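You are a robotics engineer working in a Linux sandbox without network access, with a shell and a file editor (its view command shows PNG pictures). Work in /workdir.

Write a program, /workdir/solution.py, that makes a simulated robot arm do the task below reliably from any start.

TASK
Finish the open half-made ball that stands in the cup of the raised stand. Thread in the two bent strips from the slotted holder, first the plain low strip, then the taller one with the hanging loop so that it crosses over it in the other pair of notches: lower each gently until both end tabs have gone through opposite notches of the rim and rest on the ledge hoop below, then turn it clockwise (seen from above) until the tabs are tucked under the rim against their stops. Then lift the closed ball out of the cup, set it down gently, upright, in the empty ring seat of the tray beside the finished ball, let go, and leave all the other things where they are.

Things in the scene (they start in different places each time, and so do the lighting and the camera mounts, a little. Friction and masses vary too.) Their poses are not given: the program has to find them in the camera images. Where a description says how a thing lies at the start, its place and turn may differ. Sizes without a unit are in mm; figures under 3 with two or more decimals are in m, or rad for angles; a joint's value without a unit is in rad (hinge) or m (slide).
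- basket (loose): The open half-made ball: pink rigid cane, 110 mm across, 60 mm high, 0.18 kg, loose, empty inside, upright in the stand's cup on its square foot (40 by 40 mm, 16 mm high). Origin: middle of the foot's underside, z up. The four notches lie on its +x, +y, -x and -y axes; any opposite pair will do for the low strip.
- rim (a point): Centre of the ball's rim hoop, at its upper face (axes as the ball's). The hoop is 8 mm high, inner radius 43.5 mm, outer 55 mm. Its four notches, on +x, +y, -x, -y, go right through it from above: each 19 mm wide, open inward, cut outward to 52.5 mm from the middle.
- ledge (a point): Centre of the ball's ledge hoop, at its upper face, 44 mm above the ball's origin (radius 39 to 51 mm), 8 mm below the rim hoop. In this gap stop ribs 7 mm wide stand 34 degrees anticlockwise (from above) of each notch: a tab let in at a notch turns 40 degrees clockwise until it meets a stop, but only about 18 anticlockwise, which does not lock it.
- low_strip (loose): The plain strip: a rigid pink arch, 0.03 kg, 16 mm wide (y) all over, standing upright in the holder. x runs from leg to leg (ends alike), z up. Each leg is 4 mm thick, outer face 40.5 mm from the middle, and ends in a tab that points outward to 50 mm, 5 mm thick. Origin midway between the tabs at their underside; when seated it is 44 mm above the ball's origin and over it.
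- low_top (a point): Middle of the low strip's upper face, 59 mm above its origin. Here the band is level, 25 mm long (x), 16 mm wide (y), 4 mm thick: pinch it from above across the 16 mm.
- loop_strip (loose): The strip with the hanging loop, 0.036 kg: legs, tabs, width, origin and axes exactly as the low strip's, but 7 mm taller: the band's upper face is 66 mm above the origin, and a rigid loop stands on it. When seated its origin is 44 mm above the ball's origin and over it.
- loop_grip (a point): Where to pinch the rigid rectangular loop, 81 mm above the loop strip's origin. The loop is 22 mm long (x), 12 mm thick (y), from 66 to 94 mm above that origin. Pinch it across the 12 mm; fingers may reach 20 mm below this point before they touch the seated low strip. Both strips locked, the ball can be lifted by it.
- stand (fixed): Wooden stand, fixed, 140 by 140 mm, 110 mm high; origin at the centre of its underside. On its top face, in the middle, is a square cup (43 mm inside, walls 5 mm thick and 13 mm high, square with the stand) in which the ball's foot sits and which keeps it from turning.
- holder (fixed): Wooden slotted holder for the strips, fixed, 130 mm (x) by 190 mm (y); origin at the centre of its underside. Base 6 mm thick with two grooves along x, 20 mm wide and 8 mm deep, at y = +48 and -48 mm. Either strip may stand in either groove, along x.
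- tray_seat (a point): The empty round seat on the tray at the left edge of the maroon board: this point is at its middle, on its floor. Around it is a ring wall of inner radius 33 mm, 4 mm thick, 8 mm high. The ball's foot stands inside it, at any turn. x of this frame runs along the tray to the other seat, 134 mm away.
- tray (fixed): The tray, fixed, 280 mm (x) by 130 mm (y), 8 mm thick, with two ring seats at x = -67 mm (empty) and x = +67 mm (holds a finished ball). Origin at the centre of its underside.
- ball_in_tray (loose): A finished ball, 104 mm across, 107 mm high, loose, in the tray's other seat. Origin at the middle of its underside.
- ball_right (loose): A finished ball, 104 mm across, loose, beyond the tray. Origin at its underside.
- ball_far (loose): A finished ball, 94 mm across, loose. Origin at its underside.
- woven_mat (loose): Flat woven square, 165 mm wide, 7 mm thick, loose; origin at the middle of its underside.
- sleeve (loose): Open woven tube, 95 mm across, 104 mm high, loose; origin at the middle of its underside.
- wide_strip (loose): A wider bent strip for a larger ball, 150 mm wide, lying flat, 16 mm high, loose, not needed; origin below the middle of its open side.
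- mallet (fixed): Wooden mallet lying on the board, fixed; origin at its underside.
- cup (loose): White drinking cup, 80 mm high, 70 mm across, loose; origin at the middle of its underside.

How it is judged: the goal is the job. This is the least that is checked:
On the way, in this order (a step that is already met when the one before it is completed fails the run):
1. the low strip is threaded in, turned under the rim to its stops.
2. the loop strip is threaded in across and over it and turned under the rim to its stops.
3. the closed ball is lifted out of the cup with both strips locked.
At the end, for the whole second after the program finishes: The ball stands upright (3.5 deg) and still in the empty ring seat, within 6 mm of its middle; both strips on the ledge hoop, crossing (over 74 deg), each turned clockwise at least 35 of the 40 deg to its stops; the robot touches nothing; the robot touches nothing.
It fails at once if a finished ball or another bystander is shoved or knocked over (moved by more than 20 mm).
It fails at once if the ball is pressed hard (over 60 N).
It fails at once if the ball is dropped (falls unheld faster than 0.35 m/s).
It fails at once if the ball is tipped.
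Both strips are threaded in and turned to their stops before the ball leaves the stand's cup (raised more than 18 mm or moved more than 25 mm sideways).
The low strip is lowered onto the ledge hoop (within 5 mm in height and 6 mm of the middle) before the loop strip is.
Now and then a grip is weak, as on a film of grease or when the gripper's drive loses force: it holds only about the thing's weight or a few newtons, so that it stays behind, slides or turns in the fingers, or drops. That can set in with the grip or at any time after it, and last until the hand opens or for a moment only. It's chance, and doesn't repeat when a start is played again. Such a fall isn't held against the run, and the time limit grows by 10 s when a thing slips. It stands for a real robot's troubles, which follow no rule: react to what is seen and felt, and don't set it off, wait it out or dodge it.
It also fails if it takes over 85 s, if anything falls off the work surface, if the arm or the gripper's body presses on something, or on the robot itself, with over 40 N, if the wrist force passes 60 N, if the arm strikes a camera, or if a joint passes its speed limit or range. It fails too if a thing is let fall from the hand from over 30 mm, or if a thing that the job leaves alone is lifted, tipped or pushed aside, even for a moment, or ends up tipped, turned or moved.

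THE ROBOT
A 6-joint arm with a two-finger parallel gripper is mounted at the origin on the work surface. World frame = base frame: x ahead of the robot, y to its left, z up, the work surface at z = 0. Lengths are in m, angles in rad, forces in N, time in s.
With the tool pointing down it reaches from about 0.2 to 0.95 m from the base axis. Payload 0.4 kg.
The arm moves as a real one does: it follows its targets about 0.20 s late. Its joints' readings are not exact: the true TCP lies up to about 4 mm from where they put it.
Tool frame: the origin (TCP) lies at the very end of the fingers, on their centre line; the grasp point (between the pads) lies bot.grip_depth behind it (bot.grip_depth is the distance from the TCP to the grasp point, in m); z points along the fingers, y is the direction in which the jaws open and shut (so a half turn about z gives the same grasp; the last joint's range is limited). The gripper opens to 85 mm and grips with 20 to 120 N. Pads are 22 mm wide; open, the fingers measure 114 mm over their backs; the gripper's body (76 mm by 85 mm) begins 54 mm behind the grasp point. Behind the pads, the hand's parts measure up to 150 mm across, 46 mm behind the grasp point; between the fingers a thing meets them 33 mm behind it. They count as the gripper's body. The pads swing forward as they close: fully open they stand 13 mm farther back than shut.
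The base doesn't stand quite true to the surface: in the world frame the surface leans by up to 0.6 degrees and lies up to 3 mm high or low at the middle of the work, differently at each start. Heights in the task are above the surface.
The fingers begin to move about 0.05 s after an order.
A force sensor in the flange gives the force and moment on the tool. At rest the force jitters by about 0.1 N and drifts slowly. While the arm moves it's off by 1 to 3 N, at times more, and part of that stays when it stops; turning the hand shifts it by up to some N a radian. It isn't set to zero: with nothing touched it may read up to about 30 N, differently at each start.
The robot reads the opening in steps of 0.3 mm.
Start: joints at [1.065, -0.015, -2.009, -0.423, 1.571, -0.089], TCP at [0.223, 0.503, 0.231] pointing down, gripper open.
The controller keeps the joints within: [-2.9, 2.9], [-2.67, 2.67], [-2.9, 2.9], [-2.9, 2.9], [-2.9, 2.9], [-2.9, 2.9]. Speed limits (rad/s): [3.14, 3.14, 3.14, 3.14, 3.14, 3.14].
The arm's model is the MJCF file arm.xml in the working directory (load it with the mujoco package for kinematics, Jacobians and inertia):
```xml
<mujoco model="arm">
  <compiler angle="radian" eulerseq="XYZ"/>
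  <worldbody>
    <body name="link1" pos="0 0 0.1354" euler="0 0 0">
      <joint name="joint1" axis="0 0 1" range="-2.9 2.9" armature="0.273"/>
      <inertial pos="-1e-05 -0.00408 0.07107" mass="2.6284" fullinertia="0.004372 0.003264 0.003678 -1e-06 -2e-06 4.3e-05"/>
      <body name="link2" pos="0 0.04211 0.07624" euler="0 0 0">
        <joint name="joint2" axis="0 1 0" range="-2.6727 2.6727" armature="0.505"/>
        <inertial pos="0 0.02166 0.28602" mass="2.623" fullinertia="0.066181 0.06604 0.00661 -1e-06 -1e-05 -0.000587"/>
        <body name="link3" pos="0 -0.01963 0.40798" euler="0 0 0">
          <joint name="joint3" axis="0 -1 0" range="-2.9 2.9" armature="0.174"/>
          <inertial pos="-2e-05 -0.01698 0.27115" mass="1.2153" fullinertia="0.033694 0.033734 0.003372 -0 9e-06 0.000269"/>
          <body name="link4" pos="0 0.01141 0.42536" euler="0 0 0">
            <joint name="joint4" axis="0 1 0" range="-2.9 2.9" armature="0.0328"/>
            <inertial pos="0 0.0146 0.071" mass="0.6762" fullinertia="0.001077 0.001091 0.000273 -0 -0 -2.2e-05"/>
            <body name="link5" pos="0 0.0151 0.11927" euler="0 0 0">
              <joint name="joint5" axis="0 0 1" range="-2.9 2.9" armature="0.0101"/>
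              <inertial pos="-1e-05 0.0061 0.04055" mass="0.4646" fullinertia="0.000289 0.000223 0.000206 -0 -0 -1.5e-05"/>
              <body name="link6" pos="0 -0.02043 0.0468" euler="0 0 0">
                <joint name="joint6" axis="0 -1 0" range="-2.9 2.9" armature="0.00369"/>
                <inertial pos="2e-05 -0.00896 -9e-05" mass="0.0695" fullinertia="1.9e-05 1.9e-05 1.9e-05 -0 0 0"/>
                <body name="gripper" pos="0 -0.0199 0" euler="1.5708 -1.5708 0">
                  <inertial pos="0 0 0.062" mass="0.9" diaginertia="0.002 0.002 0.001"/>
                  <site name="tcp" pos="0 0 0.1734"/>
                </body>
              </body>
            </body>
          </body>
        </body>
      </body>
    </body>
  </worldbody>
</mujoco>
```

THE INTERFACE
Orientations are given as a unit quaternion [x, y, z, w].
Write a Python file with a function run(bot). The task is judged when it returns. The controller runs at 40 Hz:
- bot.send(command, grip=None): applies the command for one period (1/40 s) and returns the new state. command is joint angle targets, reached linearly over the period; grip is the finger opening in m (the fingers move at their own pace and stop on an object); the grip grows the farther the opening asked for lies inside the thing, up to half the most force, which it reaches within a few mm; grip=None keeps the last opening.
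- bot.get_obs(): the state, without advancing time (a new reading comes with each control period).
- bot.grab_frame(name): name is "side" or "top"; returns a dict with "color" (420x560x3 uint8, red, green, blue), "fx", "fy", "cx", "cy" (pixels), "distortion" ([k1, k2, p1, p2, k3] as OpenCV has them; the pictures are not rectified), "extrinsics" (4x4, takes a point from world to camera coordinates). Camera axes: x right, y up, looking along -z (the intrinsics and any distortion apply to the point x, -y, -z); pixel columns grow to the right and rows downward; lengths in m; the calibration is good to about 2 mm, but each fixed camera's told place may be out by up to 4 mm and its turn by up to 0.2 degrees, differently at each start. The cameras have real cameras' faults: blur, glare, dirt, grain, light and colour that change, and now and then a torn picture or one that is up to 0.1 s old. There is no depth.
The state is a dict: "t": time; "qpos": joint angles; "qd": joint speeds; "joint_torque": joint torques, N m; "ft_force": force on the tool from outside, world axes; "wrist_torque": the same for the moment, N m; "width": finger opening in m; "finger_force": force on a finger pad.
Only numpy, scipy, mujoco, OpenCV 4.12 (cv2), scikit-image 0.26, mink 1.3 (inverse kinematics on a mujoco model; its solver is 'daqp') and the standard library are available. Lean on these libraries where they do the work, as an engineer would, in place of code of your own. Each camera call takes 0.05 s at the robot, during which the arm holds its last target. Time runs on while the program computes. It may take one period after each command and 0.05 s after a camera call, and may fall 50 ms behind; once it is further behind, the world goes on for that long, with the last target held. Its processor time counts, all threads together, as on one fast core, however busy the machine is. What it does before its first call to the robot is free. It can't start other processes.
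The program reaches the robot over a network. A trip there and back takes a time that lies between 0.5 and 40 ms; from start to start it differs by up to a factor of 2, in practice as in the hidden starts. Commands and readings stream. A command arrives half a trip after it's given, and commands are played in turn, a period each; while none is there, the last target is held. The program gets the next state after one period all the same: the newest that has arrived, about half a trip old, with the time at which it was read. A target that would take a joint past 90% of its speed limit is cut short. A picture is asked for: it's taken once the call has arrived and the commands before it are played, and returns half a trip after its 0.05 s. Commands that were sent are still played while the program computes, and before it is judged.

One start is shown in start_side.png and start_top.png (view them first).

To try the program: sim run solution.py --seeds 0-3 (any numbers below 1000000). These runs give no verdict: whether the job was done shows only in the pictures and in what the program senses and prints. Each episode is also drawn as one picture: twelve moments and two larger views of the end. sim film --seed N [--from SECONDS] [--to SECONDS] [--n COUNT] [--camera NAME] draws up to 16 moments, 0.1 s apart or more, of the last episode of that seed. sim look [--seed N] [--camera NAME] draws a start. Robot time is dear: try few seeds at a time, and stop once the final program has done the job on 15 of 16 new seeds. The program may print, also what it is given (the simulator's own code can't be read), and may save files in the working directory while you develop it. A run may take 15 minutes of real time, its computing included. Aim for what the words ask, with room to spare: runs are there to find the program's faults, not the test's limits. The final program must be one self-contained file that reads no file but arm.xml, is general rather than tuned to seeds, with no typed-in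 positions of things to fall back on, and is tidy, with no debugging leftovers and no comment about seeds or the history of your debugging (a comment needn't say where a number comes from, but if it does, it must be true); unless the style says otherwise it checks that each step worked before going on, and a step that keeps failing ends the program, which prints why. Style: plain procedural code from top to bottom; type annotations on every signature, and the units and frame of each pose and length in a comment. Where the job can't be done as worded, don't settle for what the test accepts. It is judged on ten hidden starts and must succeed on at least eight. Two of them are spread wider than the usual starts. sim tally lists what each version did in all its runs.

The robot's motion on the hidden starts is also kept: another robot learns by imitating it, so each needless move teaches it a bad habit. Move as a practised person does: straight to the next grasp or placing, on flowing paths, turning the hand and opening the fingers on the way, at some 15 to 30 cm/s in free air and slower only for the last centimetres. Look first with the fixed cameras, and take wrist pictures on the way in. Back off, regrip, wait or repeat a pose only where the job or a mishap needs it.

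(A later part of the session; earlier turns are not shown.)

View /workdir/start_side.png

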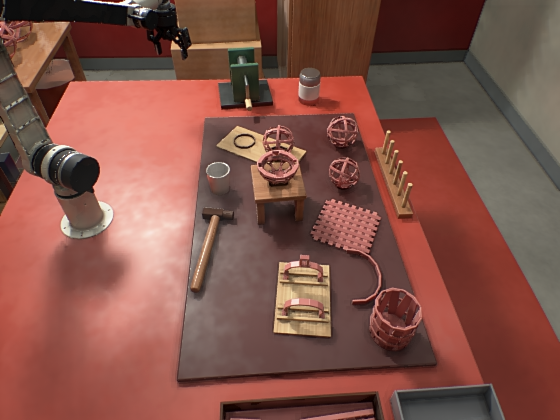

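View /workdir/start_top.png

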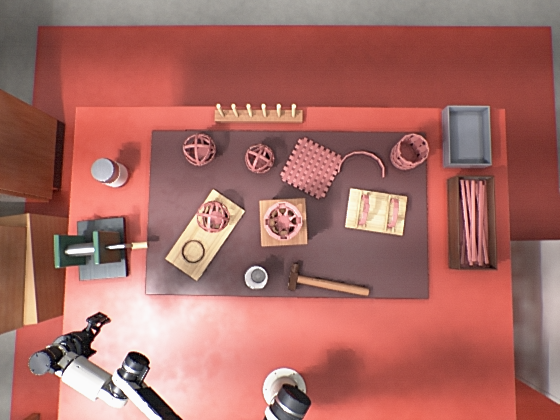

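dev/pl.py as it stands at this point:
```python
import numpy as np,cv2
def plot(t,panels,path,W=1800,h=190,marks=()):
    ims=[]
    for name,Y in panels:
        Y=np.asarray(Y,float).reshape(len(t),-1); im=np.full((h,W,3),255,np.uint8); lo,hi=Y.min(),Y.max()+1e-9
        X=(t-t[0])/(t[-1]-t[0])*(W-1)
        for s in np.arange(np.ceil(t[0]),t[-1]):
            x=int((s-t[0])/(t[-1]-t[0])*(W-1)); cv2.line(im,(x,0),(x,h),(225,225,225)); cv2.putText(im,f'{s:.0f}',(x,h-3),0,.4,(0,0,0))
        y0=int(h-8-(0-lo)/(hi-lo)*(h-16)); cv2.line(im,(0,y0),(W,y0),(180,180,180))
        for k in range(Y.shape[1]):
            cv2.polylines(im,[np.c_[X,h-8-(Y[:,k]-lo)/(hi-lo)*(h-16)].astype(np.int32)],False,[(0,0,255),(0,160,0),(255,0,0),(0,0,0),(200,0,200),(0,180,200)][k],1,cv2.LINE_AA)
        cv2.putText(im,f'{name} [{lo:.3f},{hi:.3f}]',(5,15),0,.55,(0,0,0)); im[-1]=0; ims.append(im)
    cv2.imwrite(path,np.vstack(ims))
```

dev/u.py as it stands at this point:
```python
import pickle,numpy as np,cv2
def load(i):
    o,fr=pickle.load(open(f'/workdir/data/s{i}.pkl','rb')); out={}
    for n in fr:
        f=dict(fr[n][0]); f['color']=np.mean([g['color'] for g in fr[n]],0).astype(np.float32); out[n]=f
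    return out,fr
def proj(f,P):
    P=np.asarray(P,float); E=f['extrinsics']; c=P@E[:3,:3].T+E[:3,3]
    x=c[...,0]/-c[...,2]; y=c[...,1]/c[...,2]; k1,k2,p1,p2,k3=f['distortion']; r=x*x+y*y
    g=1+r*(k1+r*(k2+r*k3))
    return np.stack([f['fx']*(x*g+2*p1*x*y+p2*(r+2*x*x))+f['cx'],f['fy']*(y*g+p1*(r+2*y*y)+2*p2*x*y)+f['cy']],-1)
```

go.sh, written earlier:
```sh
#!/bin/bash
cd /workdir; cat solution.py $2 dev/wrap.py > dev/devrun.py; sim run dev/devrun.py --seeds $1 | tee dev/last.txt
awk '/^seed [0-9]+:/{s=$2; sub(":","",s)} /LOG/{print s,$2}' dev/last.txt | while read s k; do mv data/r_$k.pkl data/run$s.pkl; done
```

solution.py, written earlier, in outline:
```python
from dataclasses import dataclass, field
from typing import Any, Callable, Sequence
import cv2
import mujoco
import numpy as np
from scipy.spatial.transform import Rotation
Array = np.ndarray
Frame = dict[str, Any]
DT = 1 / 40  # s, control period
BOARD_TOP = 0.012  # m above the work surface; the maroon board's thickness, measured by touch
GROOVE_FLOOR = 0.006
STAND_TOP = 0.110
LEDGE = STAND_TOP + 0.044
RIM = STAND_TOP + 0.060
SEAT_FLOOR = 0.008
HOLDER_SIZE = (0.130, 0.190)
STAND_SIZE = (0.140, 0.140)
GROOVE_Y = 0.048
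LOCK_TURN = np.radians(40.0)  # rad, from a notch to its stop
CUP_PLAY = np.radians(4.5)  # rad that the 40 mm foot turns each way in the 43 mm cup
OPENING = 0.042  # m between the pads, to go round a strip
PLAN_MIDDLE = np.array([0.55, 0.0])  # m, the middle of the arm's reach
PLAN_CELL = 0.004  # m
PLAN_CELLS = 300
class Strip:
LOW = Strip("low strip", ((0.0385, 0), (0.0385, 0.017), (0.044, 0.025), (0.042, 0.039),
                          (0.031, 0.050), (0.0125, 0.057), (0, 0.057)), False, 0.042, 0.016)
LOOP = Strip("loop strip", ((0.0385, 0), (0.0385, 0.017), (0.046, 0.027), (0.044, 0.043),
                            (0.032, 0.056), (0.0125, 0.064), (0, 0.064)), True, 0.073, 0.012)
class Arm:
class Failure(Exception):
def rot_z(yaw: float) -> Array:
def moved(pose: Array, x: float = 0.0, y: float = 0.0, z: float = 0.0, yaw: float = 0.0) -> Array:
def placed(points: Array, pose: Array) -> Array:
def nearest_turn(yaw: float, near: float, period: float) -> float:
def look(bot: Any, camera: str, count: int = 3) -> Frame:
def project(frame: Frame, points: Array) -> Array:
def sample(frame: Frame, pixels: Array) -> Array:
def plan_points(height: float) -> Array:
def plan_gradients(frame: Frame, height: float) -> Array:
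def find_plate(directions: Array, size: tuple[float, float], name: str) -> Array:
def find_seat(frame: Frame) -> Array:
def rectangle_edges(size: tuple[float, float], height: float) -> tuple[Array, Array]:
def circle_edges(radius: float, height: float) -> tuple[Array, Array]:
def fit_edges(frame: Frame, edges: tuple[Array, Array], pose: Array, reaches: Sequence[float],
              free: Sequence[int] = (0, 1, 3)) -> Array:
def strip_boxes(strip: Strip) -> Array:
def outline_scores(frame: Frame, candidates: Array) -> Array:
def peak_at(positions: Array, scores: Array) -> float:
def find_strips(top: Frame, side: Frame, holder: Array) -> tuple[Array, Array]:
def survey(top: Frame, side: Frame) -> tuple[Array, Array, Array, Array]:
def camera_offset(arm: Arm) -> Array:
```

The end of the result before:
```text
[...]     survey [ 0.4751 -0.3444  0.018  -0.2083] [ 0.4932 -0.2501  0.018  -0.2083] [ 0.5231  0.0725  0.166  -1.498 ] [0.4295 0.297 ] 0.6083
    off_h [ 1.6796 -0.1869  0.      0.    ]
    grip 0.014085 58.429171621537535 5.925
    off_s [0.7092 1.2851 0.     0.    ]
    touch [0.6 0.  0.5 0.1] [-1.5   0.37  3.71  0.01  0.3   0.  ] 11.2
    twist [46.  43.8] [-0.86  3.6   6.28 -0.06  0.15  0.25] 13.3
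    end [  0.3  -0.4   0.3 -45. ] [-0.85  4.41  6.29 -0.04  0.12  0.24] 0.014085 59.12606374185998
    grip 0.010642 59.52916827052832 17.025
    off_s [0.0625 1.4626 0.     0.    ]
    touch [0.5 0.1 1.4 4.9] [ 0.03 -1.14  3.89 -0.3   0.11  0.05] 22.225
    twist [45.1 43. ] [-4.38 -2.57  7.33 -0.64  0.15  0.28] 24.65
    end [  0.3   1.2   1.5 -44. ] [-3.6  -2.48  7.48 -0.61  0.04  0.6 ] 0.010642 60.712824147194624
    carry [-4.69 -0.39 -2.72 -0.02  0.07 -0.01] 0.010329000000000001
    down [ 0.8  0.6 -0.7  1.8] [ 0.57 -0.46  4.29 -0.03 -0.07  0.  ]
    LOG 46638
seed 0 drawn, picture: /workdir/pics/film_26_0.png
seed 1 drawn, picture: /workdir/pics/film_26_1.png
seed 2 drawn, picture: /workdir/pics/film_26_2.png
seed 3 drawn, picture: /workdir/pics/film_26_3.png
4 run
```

```bash
cd /workdir/dev; cat > pr.py <<'E'
import sys,pickle,numpy as np,mujoco
from pl import plot
M=mujoco.MjModel.from_xml_path('/workdir/arm.xml'); D=mujoco.MjData(M)
def fk(q):
    D.qpos[:]=q; mujoco.mj_kinematics(M,D); r=D.site_xmat[0].reshape(3,3); return np.r_[D.site_xpos[0],np.arctan2(r[1,0],r[0,0])]
def get(seed,t0=0,t1=999):
    log,fr=pickle.load(open(f'/workdir/data/run{seed}.pkl','rb')); L=[l for l in log if t0<=l['t']<=t1]
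    g=lambda k:np.array([l[k] for l in L]); P=np.array([fk(q) for q in g('qpos')]); C=np.array([fk(q) for q in g('qc')])
    P[:,3]=np.unwrap(P[:,3]); C[:,3]=np.unwrap(C[:,3])
    c,s=np.cos(P[:,3]),np.sin(P[:,3]); T=lambda v:np.c_[c*v[:,0]+s*v[:,1],-s*v[:,0]+c*v[:,1],v[:,2]]
    return g,P,C,T(g('ft_force')),T(g('wrist_torque')),T
if __name__=='__main__':
    a=sys.argv; g,P,C,F,Mo,T=get(a[1],*map(float,a[2:4]))
    plot(g('t'),[('z',np.c_[C[:,2],P[:,2]]),('xy',np.c_[T(P[:,:3]-P[0,:3])[:,:2],T(C[:,:3]-P[0,:3])[:,:2]]),('yaw',np.degrees(np.c_[C[:,3],P[:,3]])),('F',F-F[:6].mean(0)),('M',Mo-Mo[:6].mean(0)),('w',g('width').clip(0,.03)),('ff',g('finger_force'))],a[4] if len(a)>4 else '/tmp/a.png',W=1500,h=150)
E
python pr.py 0 0 99 /tmp/a.png; python pr.py 2 0 99 /tmp/b.png;  python pr.py 1 10.3 19.5 /tmp/c.png
```

View /workdir/pics/film_26_0.png

View /workdir/pics/film_26_2.png

View /tmp/a.png

View /tmp/b.png

View /tmp/c.png

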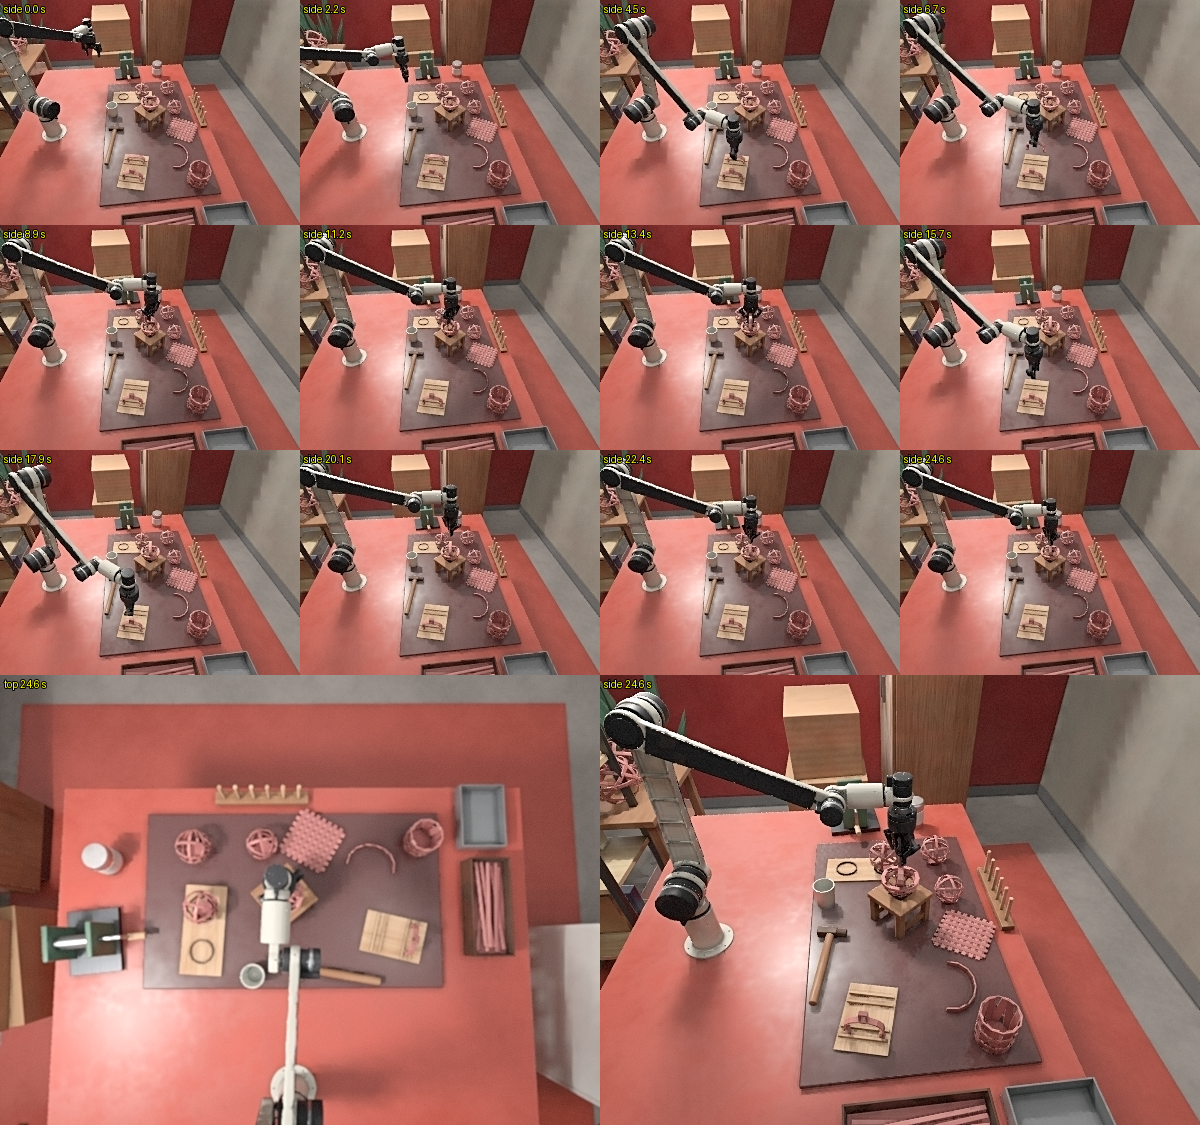

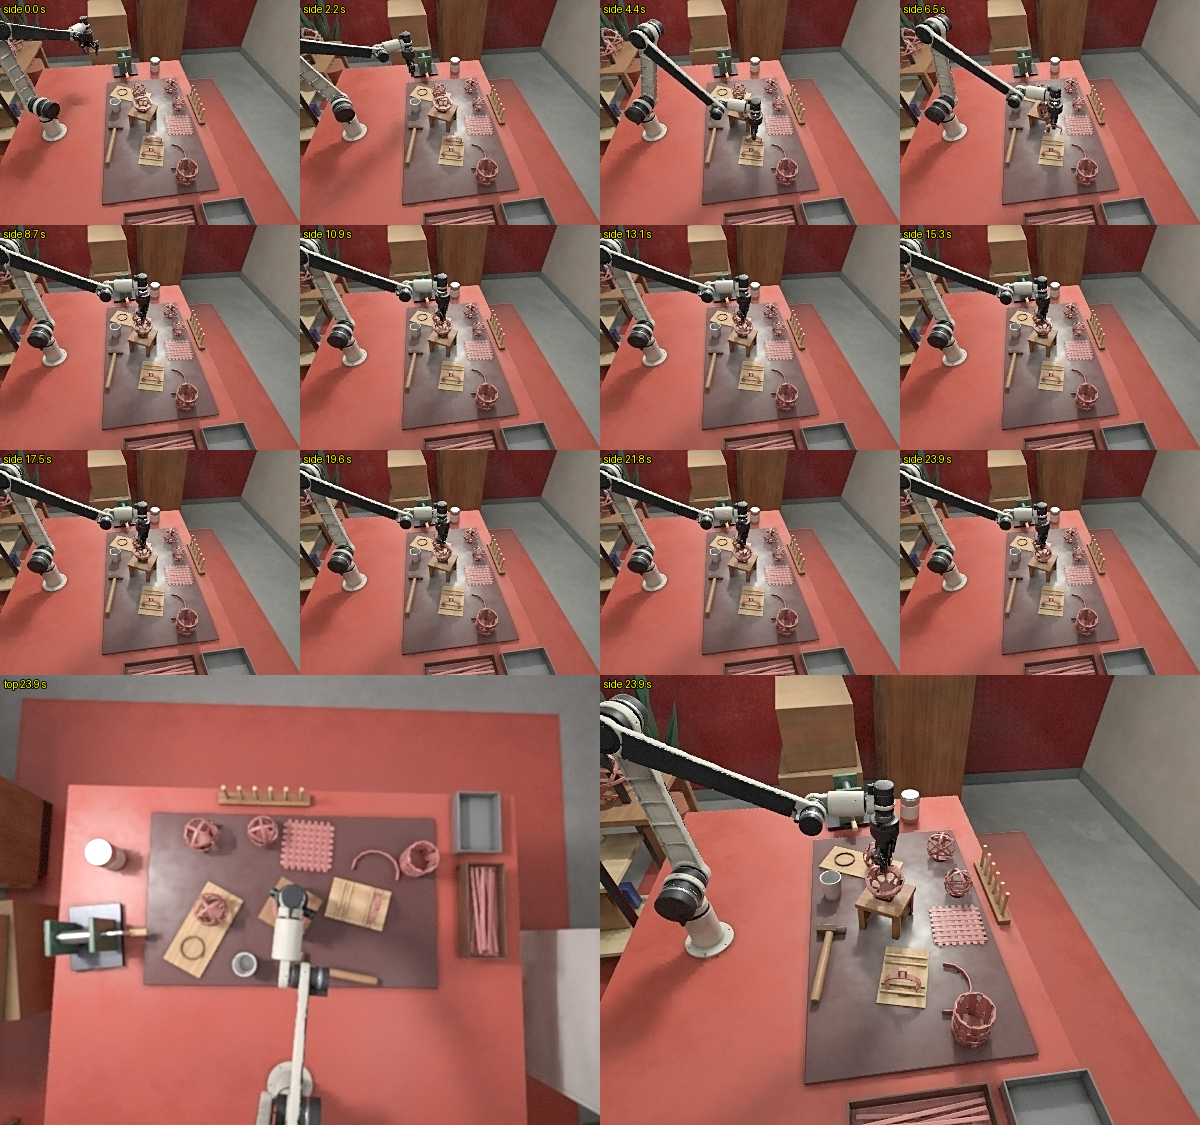

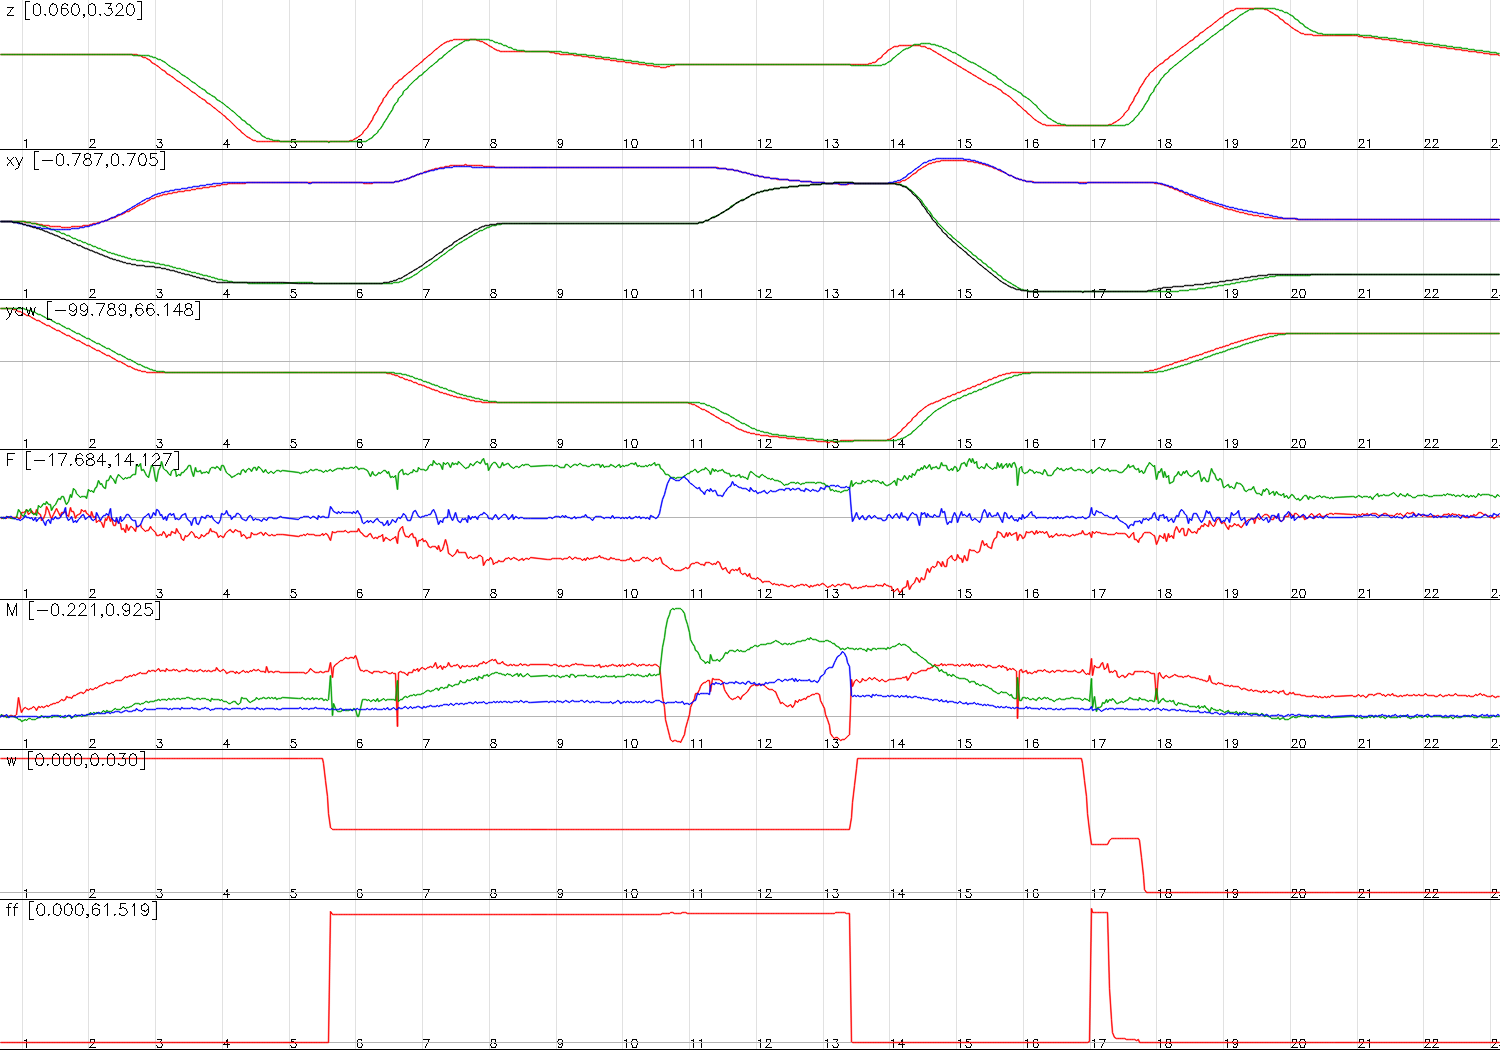

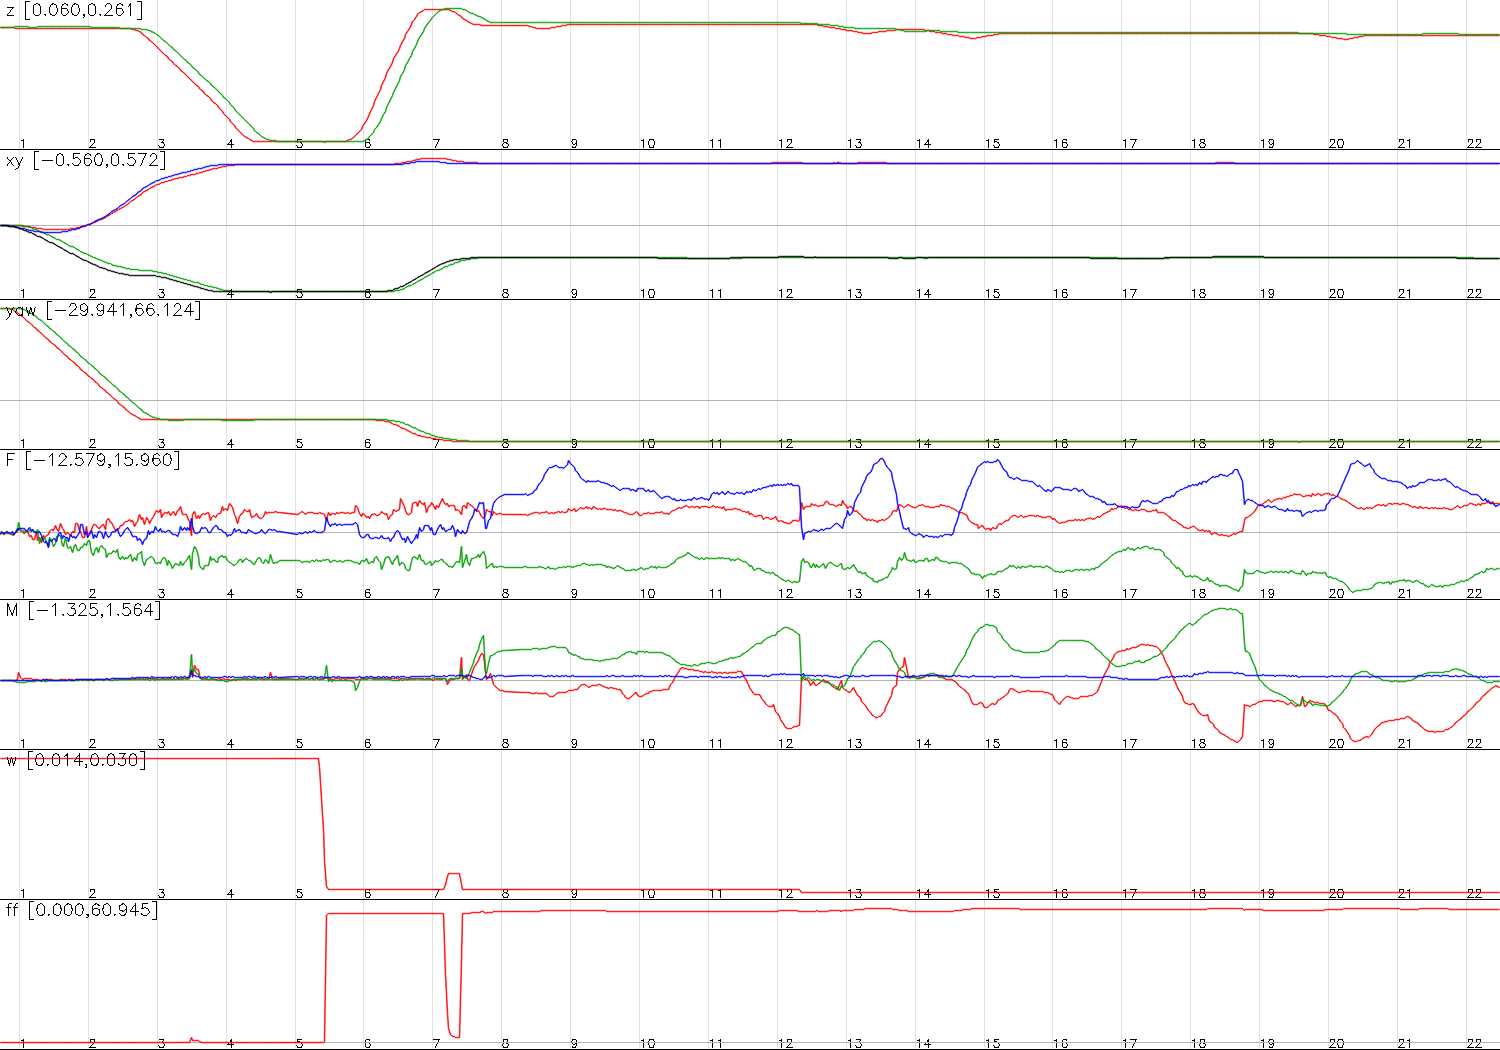

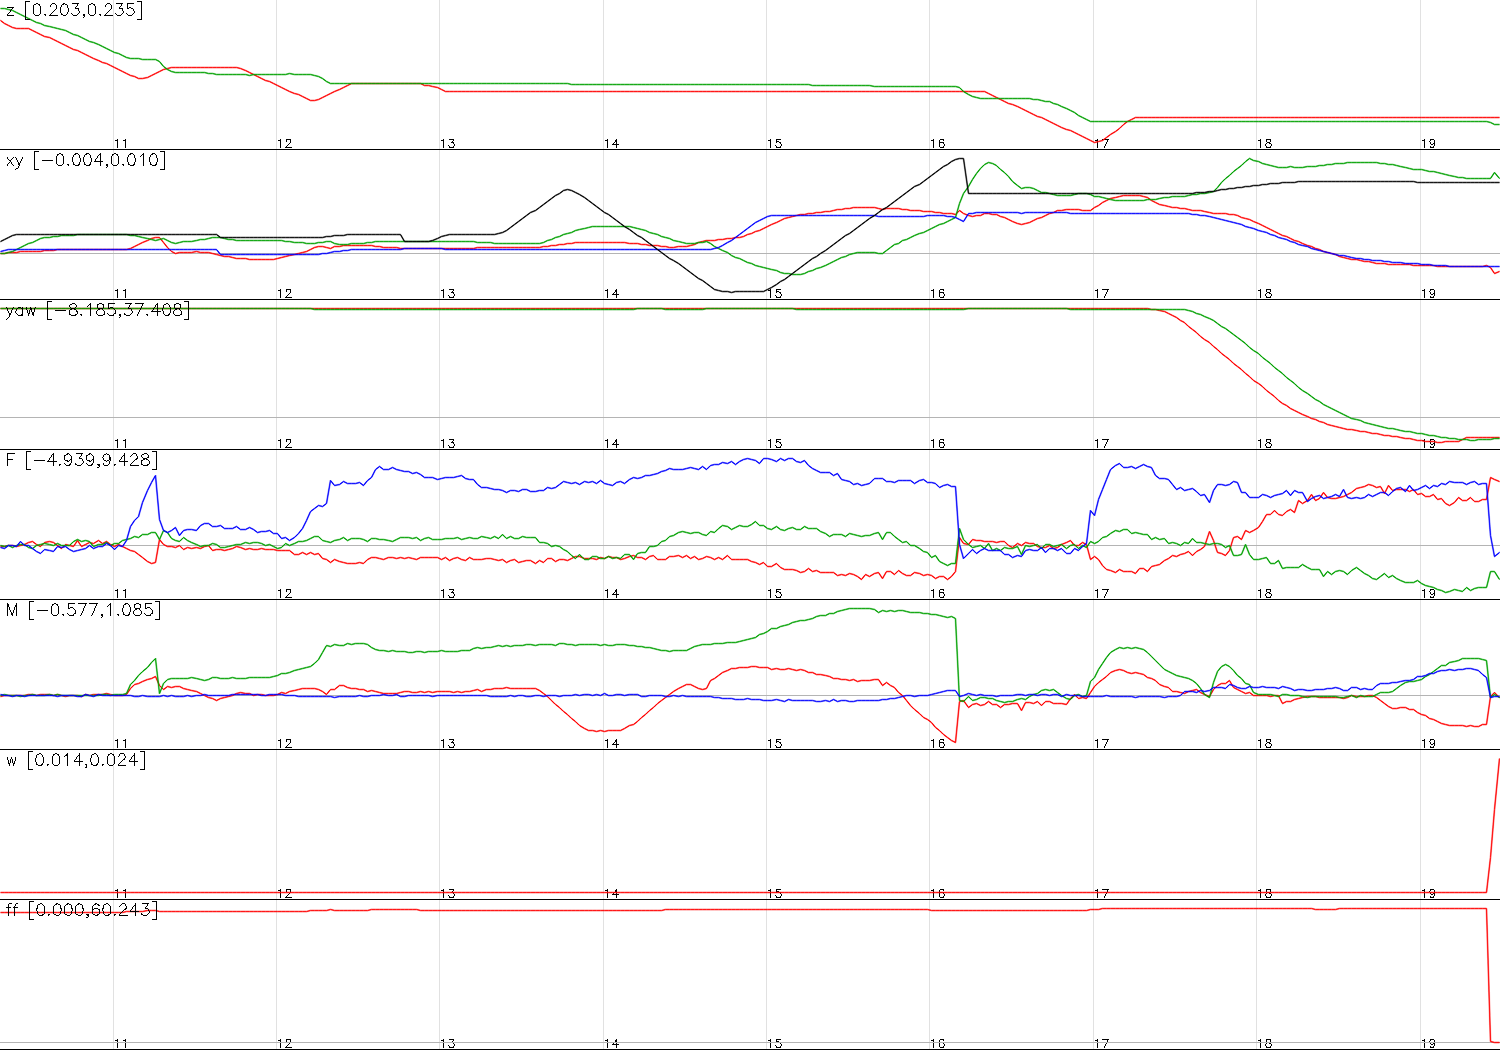

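```bash
cd /workdir; cat > dev/exp2.py <<'E'

def run(bot):
    cv2.setNumThreads(1)
    model = mujoco.MjModel.from_xml_path("arm.xml")
    obs = bot.get_obs()
    arm = Arm(bot, model, mujoco.MjData(model), obs, np.array(obs["qpos"]), np.zeros(4))
    arm.target = tcp_pose(arm)
    low, loop, ledge, seat = survey(look(bot, "top"), look(bot, "side"))
    for strip,pose in ((LOW,low),(LOOP,loop)):
        grasp=moved(pose,z=strip.tcp_height)
        glide(arm,[(np.r_[grasp[:2],.23,grasp[3]],.3),(grasp,.2)] if strip is LOW else [(moved(arm.target,z=.09),.2),(moved(grasp,z=.06),.2),(grasp,.15)],OPENING); hold(arm,.3)
        off=camera_offset(arm); grasp=grasp+off; print(strip.name,off*1e3); last=0
        for dy in ((0,.003,-.003,'soft') if strip is LOW else (0,.003)):
            soft=dy=='soft'; dy=last+.003 if soft else last+dy
            glide(arm,[(moved(grasp,y=dy),.03)],blend=.15); hold(arm,.35)
            if soft:
                for w in np.r_[np.linspace(.03,.016,15),np.linspace(.016,.012,20)]: command(arm,arm.target,w)
            hold(arm,.4,0.); w,ff=arm.obs['width'],arm.obs['finger_force']
            glide(arm,[(moved(arm.target,z=.004),.03)],blend=.15); hold(arm,.3); ys=[]
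            for s in (-1,1) if dy>=last else (1,-1):
                tare(arm) if not ys else None
                for k in range(80):
                    command(arm,moved(arm.target,y=s*.006*DT))
                    if wrench(arm)[3]*-s>.1: break
                ys.append(((tcp_pose(arm)-grasp)[:3]@rot_z(grasp[3]))[1])
            print(' grasp dy',round(dy*1e3,1),'rel',round((dy-last)*1e3,1),soft,'walls',np.array(ys)*1e3,'mid',np.mean(ys)*1e3,w,ff)
            if last==0: last=np.mean(ys)
            glide(arm,[(moved(grasp,y=np.mean(ys),z=.003),.03),(moved(grasp,y=np.mean(ys)),.03)],blend=.15); hold(arm,.25); hold(arm,.3,OPENING)
E
dev/go.sh 1 dev/exp2.py; cd dev; python -c "
import pickle,cv2,numpy as np
from u import proj
log,fr=pickle.load(open('../data/run2.pkl','rb'))
f=[x for x in fr if x[0]=='side'][-1][2]; u=proj(f,[.544,.007,.19]).astype(int)
cv2.imwrite('/tmp/a.png',cv2.resize(f['color'][u[1]-40:u[1]+40,u[0]-40:u[0]+40,::-1],None,fx=8,fy=8,interpolation=cv2.INTER_CUBIC))"; cd ..; sim film --seed 2 --from 3.1 --to 3.9 --n 6
```

View /tmp/a.png

```text
seed 1: ran (40.1 s, 0.23 s of it while the program computed)
  peaks (forces smoothed over 0.04 s; joint_speed as a share of its limit): {'wrist_N': 7.39, 'joint_speed': 0.24}
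  printed:
    ball-stand [1.3097 0.2134]
    strips [array([1.39, 1.64]), array([1.57, 1.32])] -0.048 -0.0009295762946358526 -0.0020102457222936267
    low strip [ 7.0298 -5.9302  0.      0.    ]
     grasp dy 0.0 rel 0.0 False walls [-1.9318  6.9634] mid 2.5158059361389307 0.014085 58.413074762675805
     grasp dy 5.5 rel 3.0 False walls [2.8374 6.6997] mid 4.768520596390055 0.014085 58.38766851606124
     grasp dy -0.5 rel -3.0 False walls [10.3146  0.727 ] mid 5.520819064000419 0.014085 58.39790384983644
     grasp dy 5.5 rel 3.0 True walls [3.7761 7.4691] mid 5.622608485119899 0.014085 58.385851821796564
    loop strip [ 6.8871 -5.6526  0.      0.    ]
     grasp dy 0.0 rel 0.0 False walls [-2.4973  1.4723] mid -0.51247029989379 0.010642 59.3144135735929
     grasp dy 2.5 rel 3.0 False walls [2.2912 2.6104] mid 2.450786172198783 0.010642 59.54322824254632
    LOG 22007
seed 1 drawn, picture: /workdir/pics/film_27_1.png
1 run
picture: /workdir/pics/part_0_2.png
```

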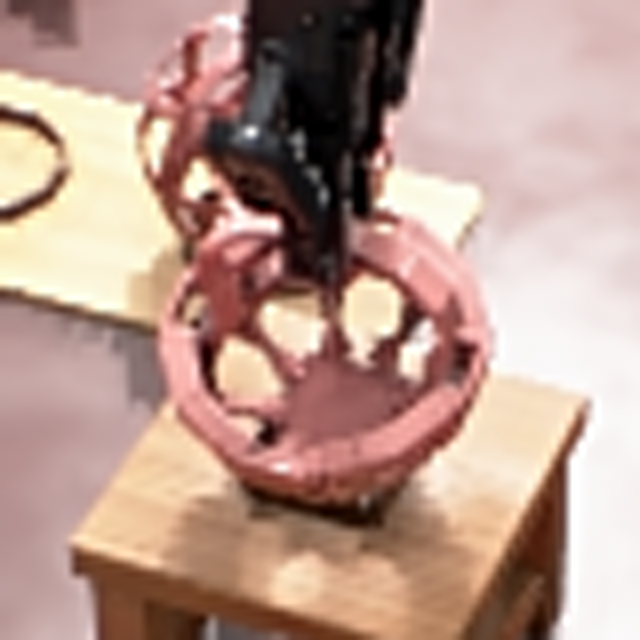

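```bash
cd /workdir/dev; python -c "
from pr import *
g,P,C,F,Mo,T=get(1,5.5,28)
plot(g('t'),[('z',np.c_[C[:,2],P[:,2]]),('y',np.c_[T(C[:,:3]-C[0,:3])[:,1],T(P[:,:3]-C[0,:3])[:,1]]),('F',F-F[:6].mean(0)),('M',Mo-Mo[:6].mean(0)),('w',g('width').clip(0,.02)),('ff',g('finger_force'))],'/tmp/a.png',W=1900,h=200)
for t,w,f,c in zip(g('t'),g('width'),g('finger_force'),g('grip')):
    if c and .0119<c<.0175: print(t,round(c*1e3,2),round(w*1e3,2),round(f,1))
"
```

View /tmp/a.png

View /workdir/pics/part_0_2.png

```text
23.3 17.0 20.35 0.0
23.325 16.0 19.09 0.0
23.35 16.0 18.15 0.0
23.375 15.79 17.22 0.0
23.4 15.58 16.28 0.5
23.425 15.37 15.96 2.3
23.45 15.16 15.96 4.9
23.475 14.95 15.65 7.9
23.5 14.74 15.65 11.1
23.525 14.53 15.34 14.6
23.55 14.32 15.34 18.2
23.575 14.11 15.34 22.0
23.6 13.89 15.02 26.0
23.625 13.68 15.02 30.0
23.65 13.47 14.71 34.0
23.675 13.26 14.71 38.0
23.7 13.05 14.71 42.0
23.725 12.84 14.4 46.0
23.75 12.63 14.4 50.0
23.775 12.42 14.08 54.0
23.8 12.21 14.08 58.0
23.825 12.0 14.08 58.4
```

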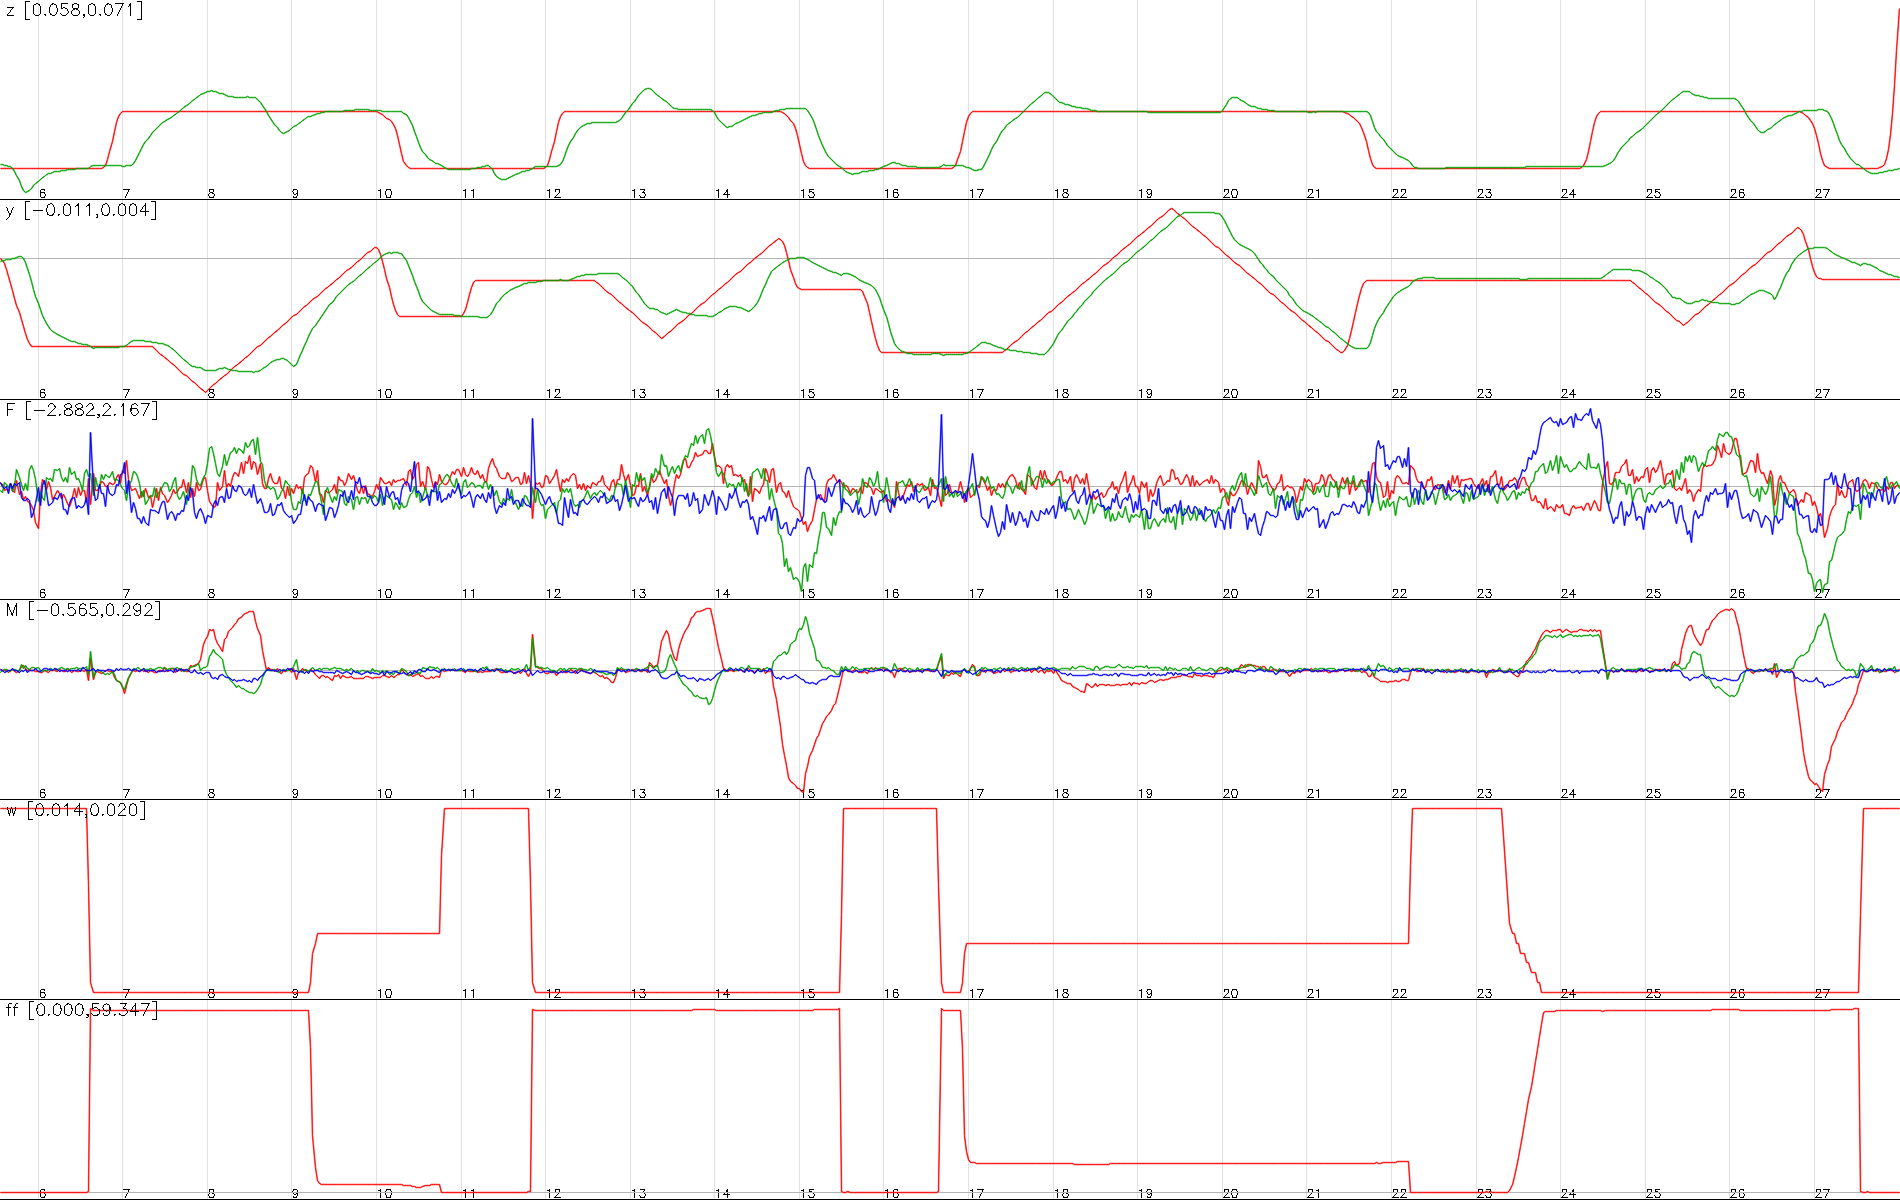

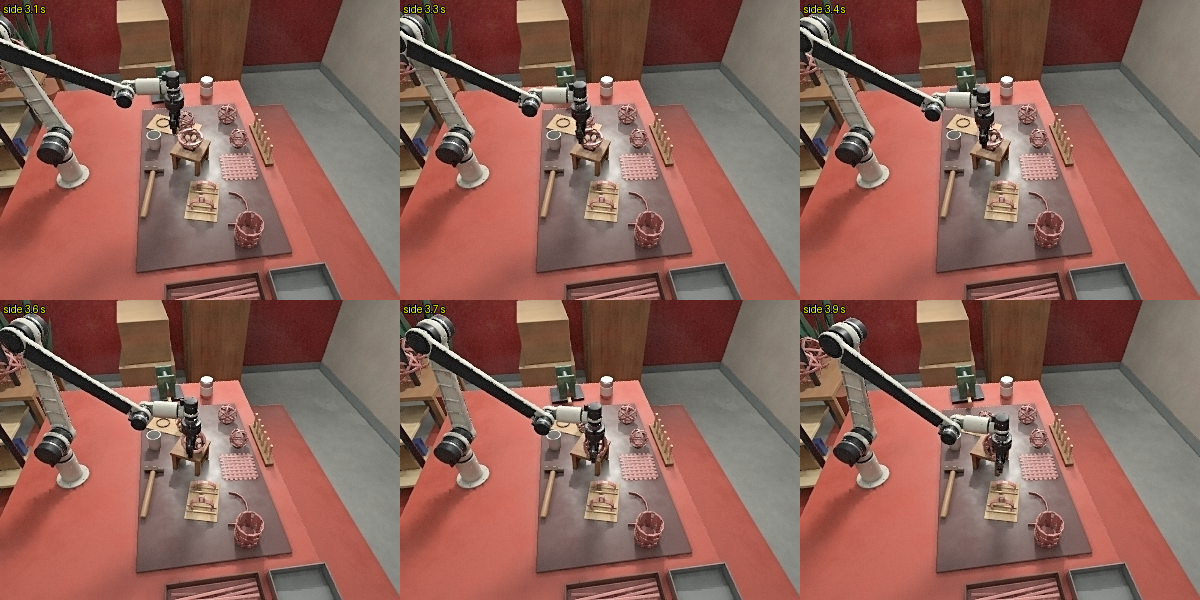

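```bash
cd /workdir/dev; cat > t7.py <<'E'
import sys,time; sys.path.insert(0,'..')
from solution import *
import solution; solution.print=lambda *a:None
from u import load
np.set_printoptions(precision=2,suppress=True,linewidth=200); cv2.setNumThreads(1)
R=[];Y=[]
for i in range(20):
    _,fr=load(i); F={n:{**fr[n][0],'color':np.median([f['color'] for f in fr[n][:3]],0).astype(np.float32)} for n in fr}
    low,loop,ledge,seat=survey(F['top'],F['side'])
    H=fit_edges(F['top'],rectangle_edges(HOLDER_SIZE,.006),find_plate(plan_gradients(F['top'],.01),HOLDER_SIZE,''),(3,2,1.5)); Hs=fit_edges(F['side'],rectangle_edges(HOLDER_SIZE,.006),H,(5,4,3,2,1.5))
    row=[]
    for st,p in ((LOW,low),(LOOP,loop)):
        for f,d in ((F['top'],0*H),(F['side'],Hs-H)):
            g=np.linspace(-.006,.006,9); b=strip_boxes(st)
            sc=outline_scores(f,np.array([placed(b,moved(p+d,x,y)) for x in g for y in g])).reshape(9,9)
            row+=[peak_at(g,sc.max(1))*1e3,peak_at(g,sc.max(0))*1e3]
    R.append(row)
    ang=np.radians(np.arange(-12,12.1,.5)); pts=np.array([rot_z(k*np.pi/2)@[r,y,.016] for k in range(4) for r in (.046,.048,.050) for y in np.linspace(-.009,.009,7)])
    b=[sample(F['top'],project(F['top'],placed(pts,moved(ledge,yaw=a))[None])).mean() for a in ang]; b=np.array(b); w=np.maximum(b.min()+.5*np.ptp(b)-b,0)
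    Y.append(np.degrees(w@ang/w.sum())); print(i,np.array(row),round(Y[-1],2),np.ptp(b).round())
R=np.array(R); ok=np.ones(20,bool); ok[[11,19,14]]=0; print(R[ok].mean(0),R[ok].std(0)); print(np.corrcoef(R[ok][:,1::2].T)); print(np.mean(Y),np.std(Y))
E
OMP_NUM_THREADS=1 python t7.py; python -c "
from pr import *
for s,a,b in ((0,11,13.4),(3,11.4,13.7),(3,22.4,25)):
    g,P,C,F,Mo,T=get(s,a,b); print(s); print(np.c_[np.degrees(P[0,3]-P[:,3]),Mo[:,2]-Mo[0,2]][np.r_[0:50:6,50:len(P):3]].T.round(2).tolist())
"
```

```text
0 [-0.16 -1.03  0.01  1.05 -0.07 -1.27  0.18  1.7 ] 0.18 26.0
1 [ 0.71 -0.48 -0.33  1.34  0.01 -1.17  0.01  0.42] -0.38 25.0
2 [ 0.43 -0.32  0.01  0.7   0.37 -0.11 -0.07  1.89] 0.11 34.0
3 [-0.19 -0.88  0.01  0.45 -0.24 -1.71  0.02  1.44] 0.01 29.0
4 [-0.09 -0.36 -0.23  0.81  0.31 -0.55 -0.05  0.73] -0.15 31.0
5 [ 0.59 -0.52  0.    1.48  0.61 -0.56 -0.21  1.03] -0.18 38.0
6 [-1.3  -0.34  1.03  1.08 -0.74 -0.52  0.05  0.33] 0.41 35.0
7 [-0.65 -0.69 -0.05  2.11 -1.03 -0.38  0.28  2.17] 0.24 35.0
8 [ 1.55 -0.74 -0.27  1.43 -0.04 -1.52  0.27  1.23] 0.07 20.0
9 [ 0.49 -0.32 -0.2   1.83  0.14 -0.06 -0.18  2.52] 0.09 36.0
10 [ 0.87 -0.3  -0.31  0.76  1.53 -0.85 -0.57  2.38] 0.16 37.0
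11 [-6.   -2.91  0.01  3.87 -6.   -6.    0.34  1.48] -0.25 17.0
12 [-0.45  0.25 -0.1   2.   -0.57  0.55  0.85  2.34] -0.29 37.0
13 [-0.13 -0.73 -0.05  1.88  0.08 -1.22 -0.14  1.18] 0.13 30.0
14 [ 1.64 -0.58 -0.52  1.67  0.47  0.04 -0.51  1.47] -0.12 37.0
15 [ 0.36  0.33 -0.25  0.4   1.24 -0.91 -0.01  0.29] 0.21 34.0
16 [-0.12  0.27  0.14  2.79 -0.19  0.17  0.24  2.  ] -0.02 34.0
17 [-0.17 -0.91  0.25  0.35 -0.39 -1.86  0.12  1.27] 0.35 30.0
18 [-0.42 -0.46  0.12  1.16 -0.17 -0.62  0.09  2.19] 0.07 33.0
19 [ 6.    6.   -0.55  1.94  6.    6.   -0.63  0.55] -0.71 21.0
[ 0.08 -0.43 -0.01  1.27  0.05 -0.74  0.05  1.48] [0.64 0.39 0.31 0.66 0.63 0.65 0.28 0.72]
[[1.   0.28 0.72 0.04]
 [0.28 1.   0.58 0.39]
 [0.72 0.58 1.   0.43]
 [0.04 0.39 0.43 1.  ]]
-0.0026461447610607756 0.2619400891623974
0
[[0.0, 0.89, 4.88, 10.91, 17.59, 24.42, 30.74, 35.49, 38.66, 39.44, 40.41, 41.23, 41.96, 42.66, 43.32, 43.97, 44.62, 45.27, 45.91, 46.54, 47.16, 47.73, 48.09, 48.23, 47.95], [0.0, 0.08, 0.15, 0.16, 0.17, 0.17, 0.17, 0.16, 0.18, 0.18, 0.2, 0.2, 0.2, 0.18, 0.2, 0.2, 0.21, 0.2, 0.2, 0.25, 0.3, 0.35, 0.41, 0.43, 0.31]]
3
[[0.0, -0.01, 0.13, 2.8, 8.15, 14.64, 21.41, 28.12, 33.63, 35.08, 36.93, 38.41, 39.6, 40.55, 41.35, 42.07, 42.76, 43.42, 44.07, 44.69, 45.13, 45.34, 45.18, 44.85], [0.0, 0.0, 0.06, 0.08, 0.16, 0.18, 0.21, 0.2, 0.2, 0.19, 0.18, 0.19, 0.22, 0.23, 0.25, 0.24, 0.22, 0.24, 0.24, 0.26, 0.25, 0.25, 0.17, 0.04]]
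3
[[0.0, 0.0, 0.23, 2.38, 7.39, 13.78, 20.56, 26.84, 31.52, 32.71, 34.2, 35.4, 36.36, 37.17, 37.91, 38.58, 39.26, 39.9, 40.54, 41.17, 41.8, 42.43, 43.01, 43.59, 44.1, 44.43, 44.53, 44.21], [0.0, -0.01, 0.05, 0.13, 0.13, 0.08, 0.01, -0.07, -0.09, -0.09, -0.09, -0.08, -0.09, -0.09, -0.1, -0.09, -0.1, -0.1, -0.07, -0.05, -0.01, 0.04, 0.15, 0.33, 0.49, 0.57, 0.6, 0.44]]
```

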